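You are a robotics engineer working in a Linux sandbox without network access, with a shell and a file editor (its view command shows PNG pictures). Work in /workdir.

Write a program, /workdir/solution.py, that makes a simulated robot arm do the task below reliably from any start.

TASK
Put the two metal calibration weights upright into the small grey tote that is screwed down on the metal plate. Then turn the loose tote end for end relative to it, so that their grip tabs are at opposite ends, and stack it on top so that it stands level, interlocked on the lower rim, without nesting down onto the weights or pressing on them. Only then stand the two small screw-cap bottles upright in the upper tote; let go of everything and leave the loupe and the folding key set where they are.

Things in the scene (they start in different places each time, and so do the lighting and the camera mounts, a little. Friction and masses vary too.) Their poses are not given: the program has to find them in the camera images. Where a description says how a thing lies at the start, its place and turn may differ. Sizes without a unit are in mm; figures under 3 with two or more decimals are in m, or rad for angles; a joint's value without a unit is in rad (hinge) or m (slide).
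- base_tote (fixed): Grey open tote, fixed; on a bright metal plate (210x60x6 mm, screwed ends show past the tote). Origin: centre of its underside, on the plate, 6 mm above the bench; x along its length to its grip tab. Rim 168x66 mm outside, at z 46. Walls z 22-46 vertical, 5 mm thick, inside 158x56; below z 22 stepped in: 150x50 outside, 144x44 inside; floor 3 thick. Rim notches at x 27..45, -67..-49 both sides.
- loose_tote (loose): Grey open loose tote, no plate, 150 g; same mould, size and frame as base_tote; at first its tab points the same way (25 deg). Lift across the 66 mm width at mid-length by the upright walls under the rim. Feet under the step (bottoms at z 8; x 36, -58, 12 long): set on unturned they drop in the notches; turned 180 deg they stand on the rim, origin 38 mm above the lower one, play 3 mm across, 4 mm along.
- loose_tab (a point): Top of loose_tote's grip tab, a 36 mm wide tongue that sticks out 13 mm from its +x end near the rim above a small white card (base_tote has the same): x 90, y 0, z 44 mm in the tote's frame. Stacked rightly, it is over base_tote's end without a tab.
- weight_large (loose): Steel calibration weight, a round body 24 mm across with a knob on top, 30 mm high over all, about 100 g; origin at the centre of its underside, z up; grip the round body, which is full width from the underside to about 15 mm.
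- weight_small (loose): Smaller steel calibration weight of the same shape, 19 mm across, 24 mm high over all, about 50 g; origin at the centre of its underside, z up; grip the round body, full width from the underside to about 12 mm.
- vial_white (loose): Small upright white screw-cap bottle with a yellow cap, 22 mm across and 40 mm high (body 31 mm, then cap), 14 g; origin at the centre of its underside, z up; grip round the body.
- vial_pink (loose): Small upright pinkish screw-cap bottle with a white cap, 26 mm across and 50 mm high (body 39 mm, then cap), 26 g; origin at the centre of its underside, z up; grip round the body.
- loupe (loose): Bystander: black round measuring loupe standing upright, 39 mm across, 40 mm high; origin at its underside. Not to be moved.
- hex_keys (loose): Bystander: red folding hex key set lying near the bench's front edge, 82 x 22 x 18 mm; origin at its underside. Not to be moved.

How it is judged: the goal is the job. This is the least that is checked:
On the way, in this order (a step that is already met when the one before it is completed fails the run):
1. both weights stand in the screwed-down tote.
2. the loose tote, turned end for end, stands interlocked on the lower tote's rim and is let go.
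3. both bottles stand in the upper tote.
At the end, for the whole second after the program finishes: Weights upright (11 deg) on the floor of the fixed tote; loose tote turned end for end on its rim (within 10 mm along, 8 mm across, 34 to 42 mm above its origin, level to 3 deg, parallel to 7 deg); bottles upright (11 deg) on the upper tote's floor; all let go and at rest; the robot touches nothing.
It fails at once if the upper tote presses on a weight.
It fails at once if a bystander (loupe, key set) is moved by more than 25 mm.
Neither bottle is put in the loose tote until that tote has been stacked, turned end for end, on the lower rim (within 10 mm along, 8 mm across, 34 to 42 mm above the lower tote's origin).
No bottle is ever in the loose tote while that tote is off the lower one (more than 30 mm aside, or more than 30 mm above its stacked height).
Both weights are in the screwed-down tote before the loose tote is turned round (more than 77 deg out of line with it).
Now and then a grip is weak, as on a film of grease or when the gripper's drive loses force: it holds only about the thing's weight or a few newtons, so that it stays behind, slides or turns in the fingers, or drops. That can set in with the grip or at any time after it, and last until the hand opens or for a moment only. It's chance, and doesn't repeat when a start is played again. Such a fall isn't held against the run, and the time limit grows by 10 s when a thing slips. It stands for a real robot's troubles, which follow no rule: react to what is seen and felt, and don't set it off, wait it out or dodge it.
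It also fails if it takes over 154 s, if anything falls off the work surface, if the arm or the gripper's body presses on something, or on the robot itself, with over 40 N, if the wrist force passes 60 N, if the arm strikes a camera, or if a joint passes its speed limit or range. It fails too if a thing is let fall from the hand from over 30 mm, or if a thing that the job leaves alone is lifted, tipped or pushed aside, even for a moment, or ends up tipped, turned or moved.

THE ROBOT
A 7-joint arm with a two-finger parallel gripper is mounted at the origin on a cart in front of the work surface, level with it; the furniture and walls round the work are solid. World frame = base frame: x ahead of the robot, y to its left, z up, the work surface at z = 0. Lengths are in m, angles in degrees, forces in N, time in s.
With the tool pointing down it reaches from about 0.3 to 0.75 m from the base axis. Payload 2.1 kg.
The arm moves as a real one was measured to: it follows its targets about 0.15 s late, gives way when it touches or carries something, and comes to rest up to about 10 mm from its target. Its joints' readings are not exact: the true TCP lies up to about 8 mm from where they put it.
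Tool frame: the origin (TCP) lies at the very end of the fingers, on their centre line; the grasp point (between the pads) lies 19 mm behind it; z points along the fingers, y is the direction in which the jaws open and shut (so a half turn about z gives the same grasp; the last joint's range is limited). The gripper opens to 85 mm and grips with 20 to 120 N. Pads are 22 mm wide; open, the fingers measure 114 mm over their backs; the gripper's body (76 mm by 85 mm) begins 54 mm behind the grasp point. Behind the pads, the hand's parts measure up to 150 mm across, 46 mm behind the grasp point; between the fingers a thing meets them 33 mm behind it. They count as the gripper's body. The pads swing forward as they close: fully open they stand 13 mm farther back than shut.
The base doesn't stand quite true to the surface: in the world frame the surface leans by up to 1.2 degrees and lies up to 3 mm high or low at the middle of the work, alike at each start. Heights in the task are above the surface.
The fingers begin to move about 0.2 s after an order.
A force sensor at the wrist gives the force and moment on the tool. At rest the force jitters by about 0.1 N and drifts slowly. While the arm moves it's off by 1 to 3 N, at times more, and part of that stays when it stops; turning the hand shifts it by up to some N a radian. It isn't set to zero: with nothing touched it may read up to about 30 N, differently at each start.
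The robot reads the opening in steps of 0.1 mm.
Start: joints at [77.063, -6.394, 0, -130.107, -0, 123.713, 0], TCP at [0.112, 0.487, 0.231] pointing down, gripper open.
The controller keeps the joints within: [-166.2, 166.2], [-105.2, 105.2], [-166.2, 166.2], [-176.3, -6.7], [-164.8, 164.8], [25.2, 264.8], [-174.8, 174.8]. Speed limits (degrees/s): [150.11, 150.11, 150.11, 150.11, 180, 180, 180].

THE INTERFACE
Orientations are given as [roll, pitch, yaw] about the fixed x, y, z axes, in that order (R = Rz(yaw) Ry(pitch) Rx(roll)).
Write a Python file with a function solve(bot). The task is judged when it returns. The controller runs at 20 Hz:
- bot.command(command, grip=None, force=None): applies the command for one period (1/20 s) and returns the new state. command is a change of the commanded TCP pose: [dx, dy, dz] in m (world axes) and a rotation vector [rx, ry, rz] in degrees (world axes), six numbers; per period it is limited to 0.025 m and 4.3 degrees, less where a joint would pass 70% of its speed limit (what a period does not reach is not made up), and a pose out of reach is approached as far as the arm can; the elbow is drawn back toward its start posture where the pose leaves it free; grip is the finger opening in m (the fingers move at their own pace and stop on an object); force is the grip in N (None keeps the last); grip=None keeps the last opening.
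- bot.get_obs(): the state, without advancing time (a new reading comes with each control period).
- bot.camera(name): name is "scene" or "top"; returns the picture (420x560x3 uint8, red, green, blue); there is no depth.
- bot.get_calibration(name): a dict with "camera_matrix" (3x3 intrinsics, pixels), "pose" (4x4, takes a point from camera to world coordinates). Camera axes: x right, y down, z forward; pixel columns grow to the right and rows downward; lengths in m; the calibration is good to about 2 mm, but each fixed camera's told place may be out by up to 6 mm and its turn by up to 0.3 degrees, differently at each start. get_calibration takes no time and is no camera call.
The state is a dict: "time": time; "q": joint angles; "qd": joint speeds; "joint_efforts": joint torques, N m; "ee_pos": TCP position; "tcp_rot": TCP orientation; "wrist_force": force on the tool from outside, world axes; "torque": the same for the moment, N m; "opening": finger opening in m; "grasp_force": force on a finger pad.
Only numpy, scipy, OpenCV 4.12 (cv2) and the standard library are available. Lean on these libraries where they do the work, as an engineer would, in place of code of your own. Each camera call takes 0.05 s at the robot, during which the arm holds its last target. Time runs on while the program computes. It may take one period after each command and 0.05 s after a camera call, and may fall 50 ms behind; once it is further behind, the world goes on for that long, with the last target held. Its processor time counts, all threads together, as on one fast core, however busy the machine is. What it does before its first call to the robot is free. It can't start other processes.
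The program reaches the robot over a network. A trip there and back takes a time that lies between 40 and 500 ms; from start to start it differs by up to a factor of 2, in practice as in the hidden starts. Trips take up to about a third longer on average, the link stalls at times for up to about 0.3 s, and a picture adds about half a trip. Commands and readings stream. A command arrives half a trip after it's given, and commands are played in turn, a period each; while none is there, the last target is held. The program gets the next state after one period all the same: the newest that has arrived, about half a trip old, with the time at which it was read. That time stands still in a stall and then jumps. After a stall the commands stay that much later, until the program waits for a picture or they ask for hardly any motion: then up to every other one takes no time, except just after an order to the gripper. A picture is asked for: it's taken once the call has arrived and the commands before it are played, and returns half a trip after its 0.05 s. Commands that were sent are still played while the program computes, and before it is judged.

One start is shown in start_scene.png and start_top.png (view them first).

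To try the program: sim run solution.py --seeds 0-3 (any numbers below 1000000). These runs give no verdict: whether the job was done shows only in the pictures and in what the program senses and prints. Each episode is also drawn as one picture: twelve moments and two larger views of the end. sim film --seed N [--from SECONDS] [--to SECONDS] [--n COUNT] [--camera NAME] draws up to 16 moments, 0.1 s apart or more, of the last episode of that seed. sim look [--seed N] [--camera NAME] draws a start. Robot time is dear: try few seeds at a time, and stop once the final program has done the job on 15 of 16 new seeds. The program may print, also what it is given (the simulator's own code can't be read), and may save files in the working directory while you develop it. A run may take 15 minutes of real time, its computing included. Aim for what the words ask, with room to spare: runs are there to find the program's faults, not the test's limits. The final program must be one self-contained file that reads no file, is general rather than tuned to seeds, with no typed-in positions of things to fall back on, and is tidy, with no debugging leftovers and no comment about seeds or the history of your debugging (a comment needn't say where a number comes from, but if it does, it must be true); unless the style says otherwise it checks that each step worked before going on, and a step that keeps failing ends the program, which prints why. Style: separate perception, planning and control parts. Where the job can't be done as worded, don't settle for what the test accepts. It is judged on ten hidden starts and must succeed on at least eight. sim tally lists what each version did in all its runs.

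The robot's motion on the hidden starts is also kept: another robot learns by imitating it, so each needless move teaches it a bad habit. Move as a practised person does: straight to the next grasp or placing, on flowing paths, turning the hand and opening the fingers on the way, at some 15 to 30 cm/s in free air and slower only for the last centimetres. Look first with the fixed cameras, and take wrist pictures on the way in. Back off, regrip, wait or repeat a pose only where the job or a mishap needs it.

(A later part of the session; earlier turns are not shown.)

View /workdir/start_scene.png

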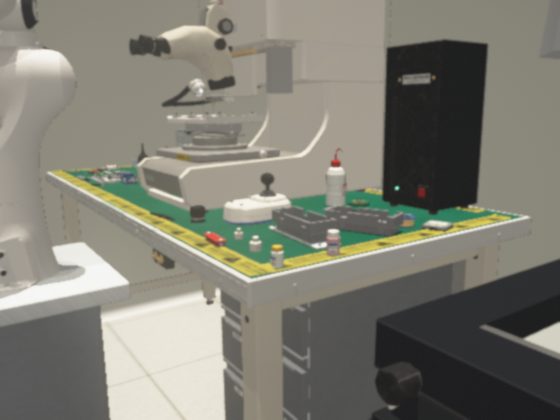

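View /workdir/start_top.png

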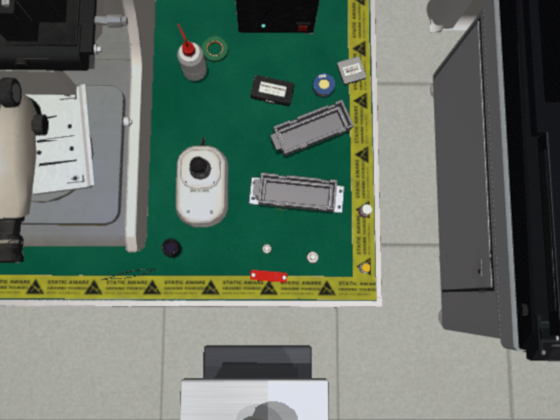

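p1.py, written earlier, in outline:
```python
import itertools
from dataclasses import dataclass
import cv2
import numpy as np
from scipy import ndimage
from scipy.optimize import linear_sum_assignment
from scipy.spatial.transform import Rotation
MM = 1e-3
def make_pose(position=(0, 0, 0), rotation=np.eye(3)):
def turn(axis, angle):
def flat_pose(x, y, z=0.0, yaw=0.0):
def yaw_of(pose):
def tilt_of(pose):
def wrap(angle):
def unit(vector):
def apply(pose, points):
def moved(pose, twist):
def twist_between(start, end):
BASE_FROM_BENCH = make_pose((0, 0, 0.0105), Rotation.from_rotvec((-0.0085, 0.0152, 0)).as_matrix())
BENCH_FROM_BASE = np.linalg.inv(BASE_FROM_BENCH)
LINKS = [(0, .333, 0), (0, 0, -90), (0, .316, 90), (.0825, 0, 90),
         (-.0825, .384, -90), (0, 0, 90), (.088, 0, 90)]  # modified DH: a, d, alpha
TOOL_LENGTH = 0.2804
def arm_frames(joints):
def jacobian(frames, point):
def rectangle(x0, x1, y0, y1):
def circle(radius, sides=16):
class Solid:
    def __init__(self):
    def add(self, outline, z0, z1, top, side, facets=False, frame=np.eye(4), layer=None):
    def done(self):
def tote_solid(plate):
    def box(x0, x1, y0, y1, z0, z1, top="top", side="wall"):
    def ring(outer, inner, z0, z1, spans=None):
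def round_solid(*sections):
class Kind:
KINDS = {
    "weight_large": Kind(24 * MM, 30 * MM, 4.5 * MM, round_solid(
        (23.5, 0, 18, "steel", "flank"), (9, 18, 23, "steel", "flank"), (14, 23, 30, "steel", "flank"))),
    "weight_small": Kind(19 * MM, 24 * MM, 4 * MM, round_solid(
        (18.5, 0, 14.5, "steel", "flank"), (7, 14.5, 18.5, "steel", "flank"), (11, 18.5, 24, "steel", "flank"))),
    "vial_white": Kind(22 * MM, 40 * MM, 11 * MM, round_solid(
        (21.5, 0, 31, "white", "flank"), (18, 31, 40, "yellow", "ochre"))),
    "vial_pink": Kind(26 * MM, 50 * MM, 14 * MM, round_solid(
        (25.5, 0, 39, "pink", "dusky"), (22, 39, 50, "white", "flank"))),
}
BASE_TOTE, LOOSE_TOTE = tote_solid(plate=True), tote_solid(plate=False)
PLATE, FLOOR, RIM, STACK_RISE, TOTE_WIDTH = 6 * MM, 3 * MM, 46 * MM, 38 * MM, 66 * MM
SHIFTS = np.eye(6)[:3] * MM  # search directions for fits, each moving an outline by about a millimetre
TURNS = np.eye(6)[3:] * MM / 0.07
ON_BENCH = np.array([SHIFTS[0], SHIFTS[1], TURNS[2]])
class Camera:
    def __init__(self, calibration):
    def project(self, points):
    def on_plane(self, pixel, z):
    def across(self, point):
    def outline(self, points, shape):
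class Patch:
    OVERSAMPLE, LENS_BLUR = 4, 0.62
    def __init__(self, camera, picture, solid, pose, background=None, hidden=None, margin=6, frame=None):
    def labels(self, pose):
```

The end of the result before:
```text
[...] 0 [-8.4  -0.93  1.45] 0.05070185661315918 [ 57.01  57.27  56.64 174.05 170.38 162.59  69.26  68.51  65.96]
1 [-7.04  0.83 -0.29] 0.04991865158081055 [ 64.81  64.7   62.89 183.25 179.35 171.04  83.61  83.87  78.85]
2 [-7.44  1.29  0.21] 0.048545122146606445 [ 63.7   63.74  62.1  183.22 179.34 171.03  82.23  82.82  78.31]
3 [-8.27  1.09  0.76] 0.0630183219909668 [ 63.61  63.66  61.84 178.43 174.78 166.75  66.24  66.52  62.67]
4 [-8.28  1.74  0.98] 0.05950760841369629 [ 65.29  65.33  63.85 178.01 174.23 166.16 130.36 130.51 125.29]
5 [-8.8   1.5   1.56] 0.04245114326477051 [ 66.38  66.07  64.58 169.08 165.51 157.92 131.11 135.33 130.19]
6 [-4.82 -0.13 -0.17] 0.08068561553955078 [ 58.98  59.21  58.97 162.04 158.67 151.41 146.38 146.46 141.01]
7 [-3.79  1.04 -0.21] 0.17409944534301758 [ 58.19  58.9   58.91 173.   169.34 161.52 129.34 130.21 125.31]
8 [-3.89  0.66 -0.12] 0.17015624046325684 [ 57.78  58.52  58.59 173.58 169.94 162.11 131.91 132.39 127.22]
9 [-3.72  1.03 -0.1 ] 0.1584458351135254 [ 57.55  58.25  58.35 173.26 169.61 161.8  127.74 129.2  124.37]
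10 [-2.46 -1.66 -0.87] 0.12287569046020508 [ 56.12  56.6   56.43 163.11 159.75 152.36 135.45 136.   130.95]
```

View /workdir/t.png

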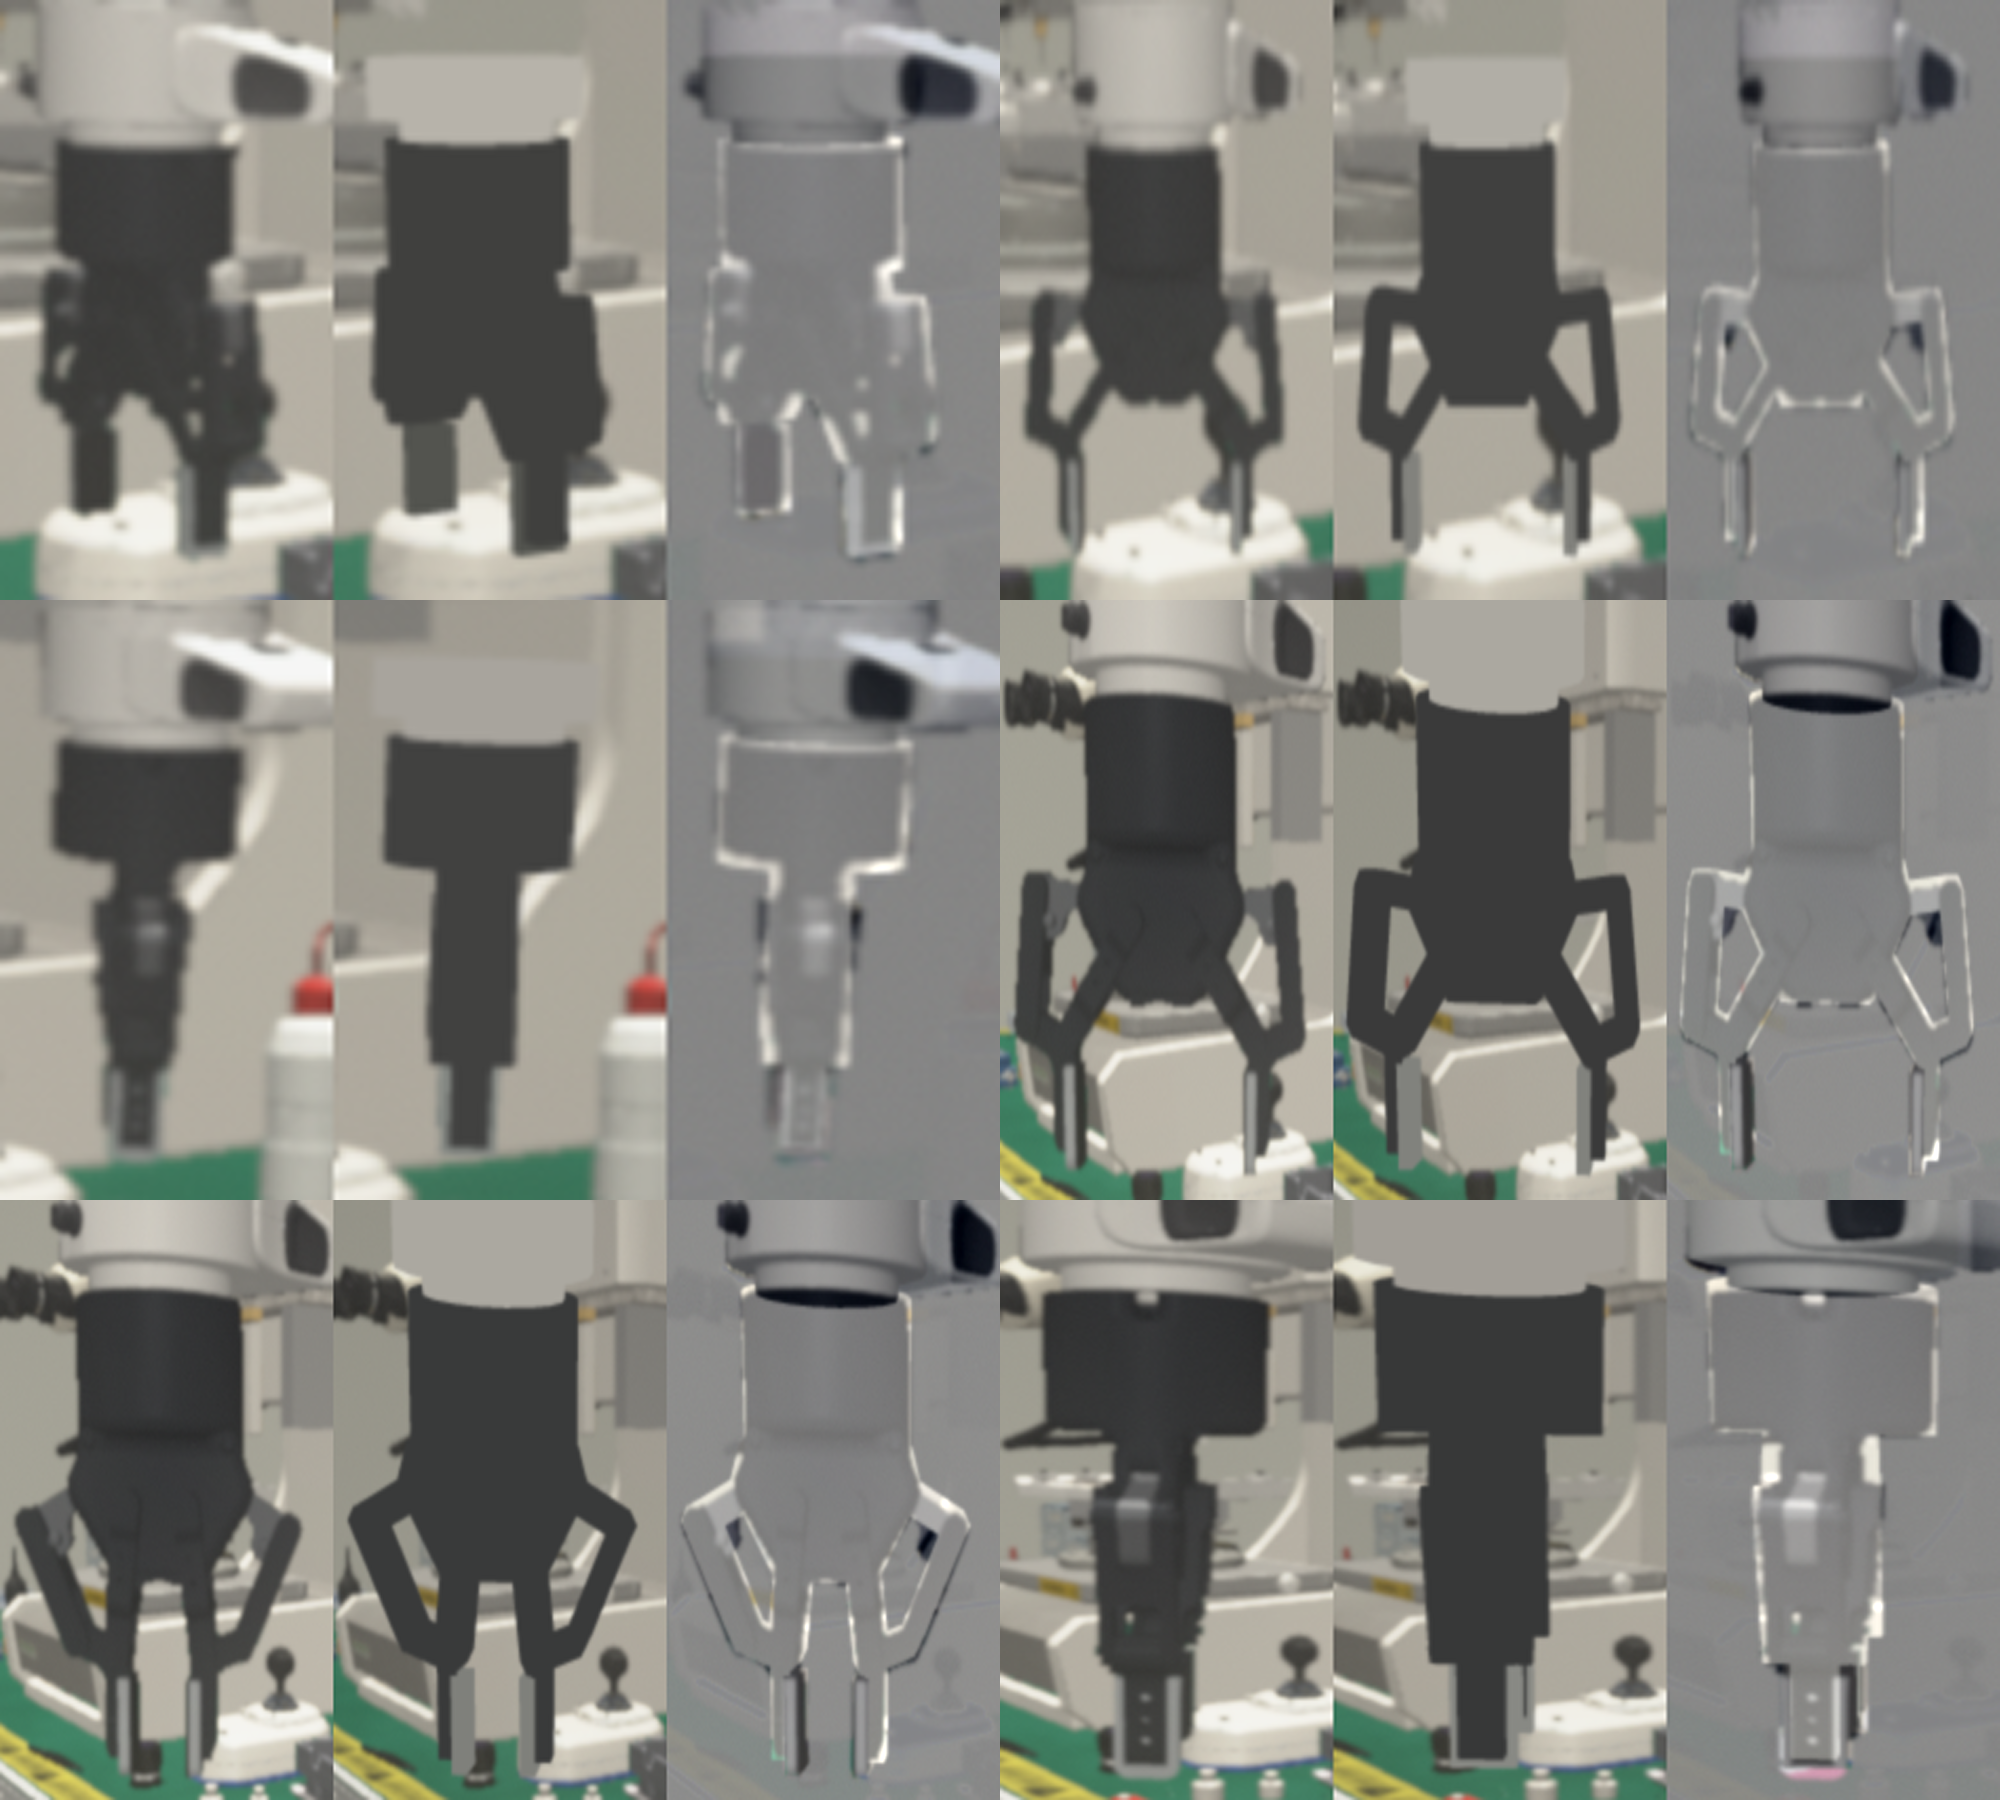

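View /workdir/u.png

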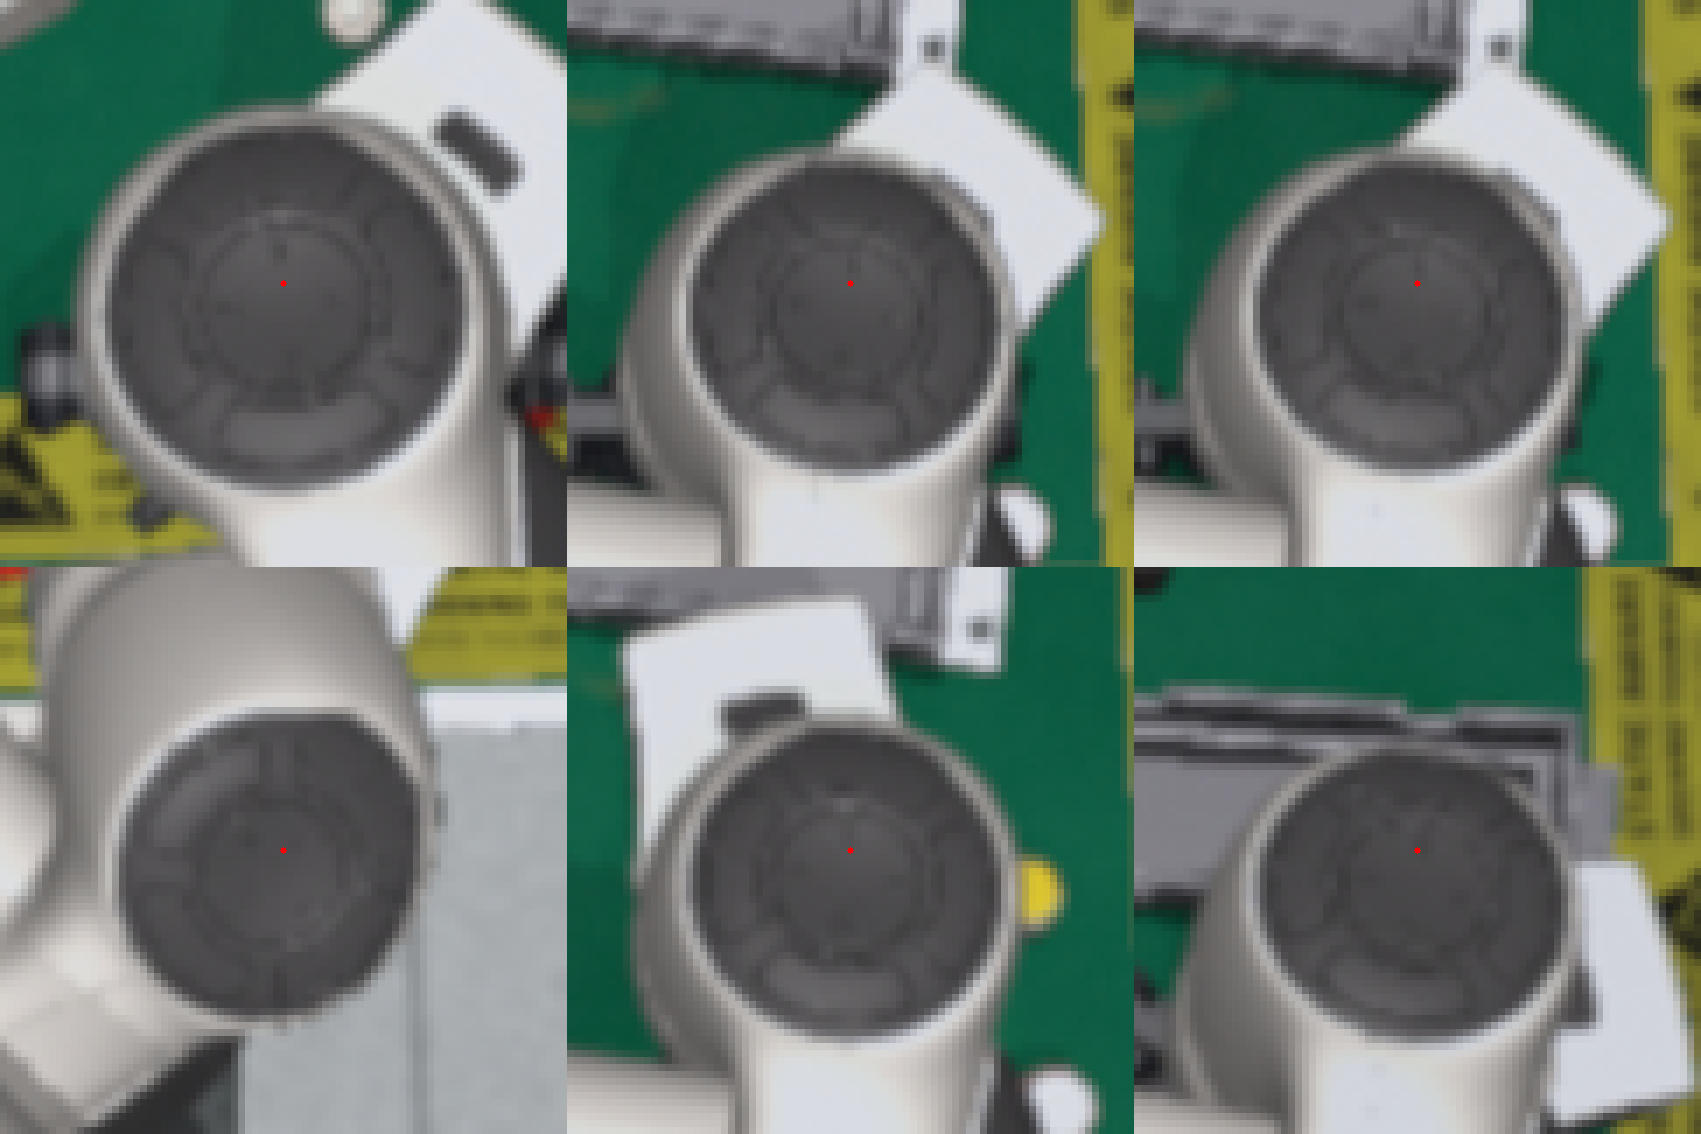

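```bash
cd /workdir; cat > ex2.py <<'E'
import numpy as np, cv2, pickle, os, time
from scipy.spatial.transform import Rotation as Ro
def solve(bot):
    o=bot.get_obs(); log=[]; pics=[]
    P=o['ee_pos'].copy(); R=Ro.from_euler('xyz',o['tcp_rot'],degrees=True)
    def step(dp,dr,g=None):
        nonlocal P,R
        P=P+dp; R=Ro.from_rotvec(dr,degrees=True)*R
        o=bot.command(np.r_[dp,dr],grip=g); log.append((P.copy(),R.as_rotvec(),o)); return o
    def go(p,yaw,g=None,v=0.22,wait=12):
        R1=Ro.from_euler('xyz',[180,0,yaw],degrees=True)
        d=np.array(p)-P; r=(R1*R.inv()).as_rotvec(degrees=True)
        n=int(max(np.linalg.norm(d)/v,np.linalg.norm(r)/50,0.5)*20*1.3)
        s=np.linspace(0,1,n+1); s=3*s*s-2*s**3
        for k in np.diff(s): step(d*k,r*k,g)
        for i in range(wait): o=step(np.zeros(3),np.zeros(3))
        shot()
    def shot():
        pics.append(dict(top=bot.camera('top'),scene=bot.camera('scene'),obs=bot.get_obs()))
    shot()
    go([.40,0,.15],0,g=.045)
    go([.58,-.08,.12],0)
    for a in range(3):
        for sg,n in ((1,20),(-1,40),(1,20),(0,8)):
            for i in range(n): step(np.eye(3)[a]*sg*.001,np.zeros(3))
    shot()
    go([.70,-.15,.10],80,g=.08)
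    go([.68,0,.10],0,g=.03)
    go([.42,-.2,.09],-70,g=.045)
    go([.45,-.05,.09],-90,g=.066)
    f='data/e%d.pkl'%os.getpid()
    pickle.dump(dict(log=log,pics=pics,top=bot.get_calibration('top'),scene=bot.get_calibration('scene')),open(f,'wb'));print('FILE',f)
E
sim run ex2.py --seeds 0-2 > o.txt; cat o.txt; awk '/^seed/{s=$2; sub(":","",s)} /FILE/{print "mv",$2,"data/ex2_"s".pkl"}' o.txt | sh
cat > plot.py <<'E'
import cv2,numpy as np
def plot(rows,f='t.png',W=1900,H=230,marks=()):
    ims=[]
    for name,t,Y,lim in rows:
        im=np.full((H,W,3),255,np.uint8);t=np.asarray(t);Y=np.asarray(Y).reshape(len(t),-1)
        lo,hi=lim if lim else (Y.min(),Y.max());X=lambda v:((v-t[0])/(t[-1]-t[0])*(W-1))
        for s in range(int(t[0])+1,int(t[-1])+1): cv2.line(im,(int(X(s)),0),(int(X(s)),H),(230,230,230));cv2.putText(im,str(s),(int(X(s)),H-3),0,.35,(0,0,0))
        for v in np.linspace(lo,hi,5): y=int((hi-v)/(hi-lo)*(H-1));cv2.line(im,(0,y),(W,y),(200,200,200));cv2.putText(im,'%.3g'%v,(0,max(y,10)),0,.4,(0,0,0))
        for k,c in zip(range(Y.shape[1]),[(0,0,255),(0,160,0),(255,0,0),(0,0,0),(255,0,255),(200,200,0),(0,150,255)]):
            cv2.polylines(im,[np.int32(np.c_[X(t),np.clip((hi-Y[:,k])/(hi-lo),-1,2)*(H-1)])],False,c,1,cv2.LINE_AA)
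        cv2.putText(im,name,(60,14),0,.5,(0,0,0));ims.append(im)
    cv2.imwrite(f,np.vstack(ims))
E
cat > t5.py <<'E'
from p1 import *
from plot import plot
import pickle
from scipy.signal import lfilter
np.set_printoptions(precision=2,suppress=True,linewidth=200)
rows=[]
for s in range(3):
    L=pickle.load(open(f'data/ex2_{s}.pkl','rb'))['log']
    C=[BENCH_FROM_BASE@make_pose(p,Rotation.from_rotvec(r).as_matrix()) for p,r,o in L];F=[arm_frames(o['q']) for p,r,o in L]
    k=np.arange(100,len(L)-200)
    e=np.array([twist_between(C[i-5],F[i][-1]) for i in k]);qd=np.array([L[i][2]['qd'] for i in k])
    rows+=[('pos err',k/20,e[:,:3]*1e3,(-10,10)),('rot err',k/20,np.degrees(e[:,3:]),(-2,2)),('qd',k/20,qd,(-8,8))]
plot(rows,H=200)
E
python3 t5.py
```

View /workdir/t.png

```text
seed 0: ran (34.38 s)
  peaks (forces smoothed over 0.04 s; joint_speed as a share of its limit): {'wrist_N': 2.22, 'joint_speed': 0.36}
  printed:
    FILE data/e1600.pkl
seed 1: ran (32.57 s, 0.06 s of it while the program computed)
  peaks (forces smoothed over 0.04 s; joint_speed as a share of its limit): {'wrist_N': 1.55, 'joint_speed': 0.36}
  printed:
    FILE data/e1601.pkl
seed 2: ran (33.75 s)
  peaks (forces smoothed over 0.04 s; joint_speed as a share of its limit): {'wrist_N': 2.8, 'joint_speed': 0.35}
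  printed:
    FILE data/e1603.pkl
seed 0 drawn, picture: /workdir/pics/film_48_0.png
seed 1 drawn, picture: /workdir/pics/film_48_1.png
seed 2 drawn, picture: /workdir/pics/film_48_2.png
3 run
```

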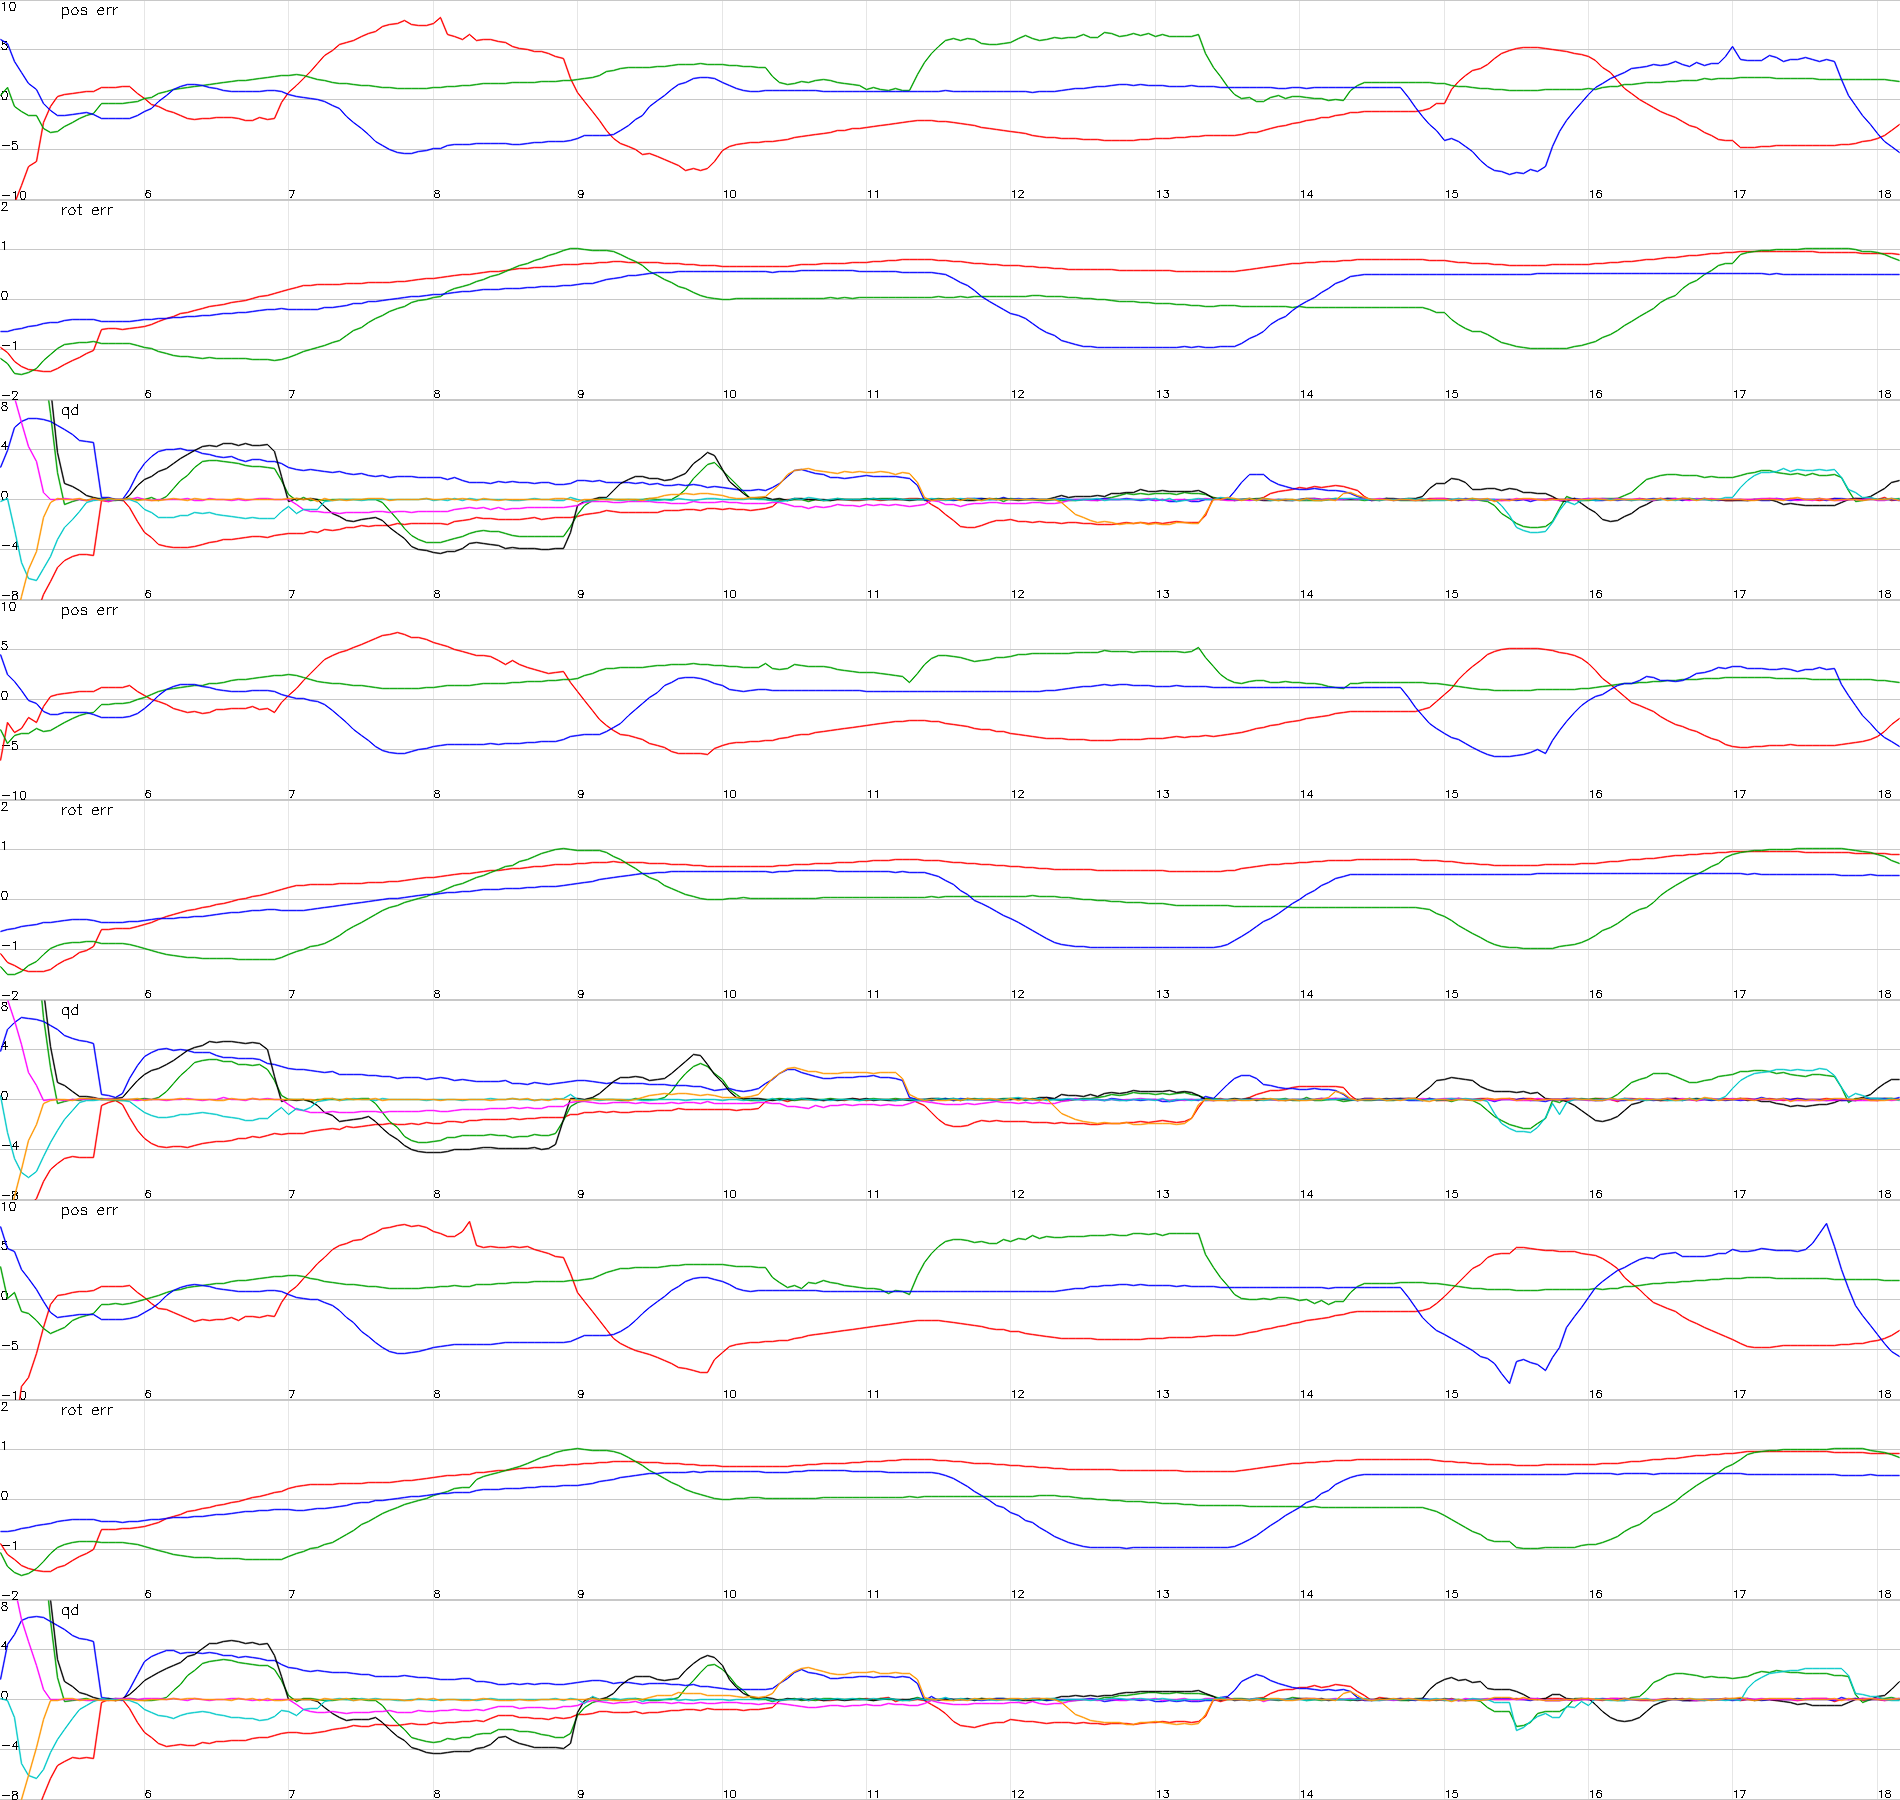

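```bash
cd /workdir; cat > armsim.py <<'E'
from p1 import *
Q0=np.radians([77.063,-6.394,0,-130.107,0,123.713,0])
def FJ(q):
    F=arm_frames(np.degrees(q));return F,jacobian(F,F[-1][:3,3])
def ik_track(C,kn):
    q=Q0.copy();out=[]
    for c in C:
        for it in range(3):
            F,J=FJ(q);Jp=np.linalg.pinv(J);dq=Jp@twist_between(F[-1],c)
            if it==0: dq+=(np.eye(7)-Jp@J)@(Q0-q)*kn
            q=q+dq
        out.append(q)
    return np.array(out)
def stiff(J,Jf,p):
    return np.diag(p[:7])+Jf.T@(np.r_[[p[7]]*3,[p[8]]*3][:,None]*Jf)
def dyn(q,qt,K,f,T,dt=.05,ext=0):
    A=K*(1+T/dt);b=K@(qt-q)+ext;x=np.zeros(7);d=np.diag(A)
    for _ in range(12):
        for i in range(7):
            r=b[i]-A[i]@x+d[i]*x[i];x[i]=(r-max(-f[i],min(f[i],r)))/d[i]
    return q+x
E
cat > t6.py <<'E'
from armsim import *
import pickle
from plot import plot
from scipy.optimize import least_squares
np.set_printoptions(precision=3,suppress=True,linewidth=200)
L=pickle.load(open('data/ex2_1.pkl','rb'))['log']
C=[BENCH_FROM_BASE@make_pose(p,Rotation.from_rotvec(r).as_matrix()) for p,r,o in L];Q=np.radians([o['q'] for _,_,o in L])
for kn in(.01,.015,.02,.025,.03):
    qt=ik_track(C,kn);print(kn,np.degrees(qt[[75,112,200,350,450]]-Q[[75,112,200,350,450]])[:,[0,2]].ravel())
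kn=.02
QT=ik_track(C,kn);FF=[FJ(q) for q in Q];Jf=[jacobian(F,F[6][:3,3]+F[6][:3,2]*.107) for F,J in FF]
v=np.array([np.linalg.norm(twist_between(C[max(i-8,0)],C[i])*[1,1,1,.3,.3,.3]) for i in range(len(C))]);w=(v<.012)*1.
def run(x):
    p=np.exp(x);q=Q[0];E=[]
    for i in range(len(C)):
        j=max(i-p[17],0);a=int(j);qt=QT[a]+(j-a)*(QT[min(a+1,len(C)-1)]-QT[a])
        q=dyn(q,qt,stiff(0,Jf[i],p),p[9:16],p[16]);E.append(q)
    return np.array(E)
def tw(E): return np.array([twist_between(FF[i][0][-1],arm_frames(np.degrees(E[i]))[-1]) for i in range(len(C))])
x0=np.log([40,30,50,25,35,25,10,400,15,.5,.8,.5,.8,.5,.4,.3,.08,3])
res=lambda x:np.r_[(tw(run(x))*w[:,None]*[1e3,1e3,1e3,200,200,200]).ravel(),(x-x0)*1]
r=least_squares(res,x0,max_nfev=14,loss='soft_l1',diff_step=None,x_scale=1);print(np.exp(r.x),np.std(r.fun))
E=tw(run(r.x));k=np.arange(len(C))/20
e=np.array([twist_between(C[max(i-5,0)],FF[i][0][-1]) for i in range(len(C))])
plot([('e',k,e[:,:3]*1e3,(-10,10)),('res',k,E[:,:3]*1e3,(-10,10)),('e',k,np.degrees(e[:,3:]),(-2,2)),('res',k,np.degrees(E[:,3:]),(-2,2))])
E
export OPENBLAS_NUM_THREADS=1; time python3 t6.py
```

View /workdir/t.png

```text
0.01 [ 11.988 -12.723  21.511 -22.663  29.283 -30.474  30.671 -31.503  20.037 -21.994]
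0.015 [ 11.698 -12.421  21.044 -22.17   28.764 -29.927  30.512 -31.337  19.396 -21.201]
0.02 [ 11.488 -12.202  20.698 -21.804  28.531 -29.681  30.459 -31.281  18.956 -20.659]
0.025 [ 11.338 -12.046  20.427 -21.518  28.426 -29.571  30.425 -31.246  18.642 -20.273]
0.03 [ 11.234 -11.938  20.205 -21.283  28.38  -29.523  30.395 -31.214  18.417 -19.996]
[ 46.216  88.149 226.158  27.509  10.153  58.946  12.376 914.962   8.19    0.116   2.629   0.085   0.549   0.085   1.674   0.238   0.05    4.883] 1.2464558685220206

real	0m32.986s
user	0m32.904s
sys	0m0.060s
```

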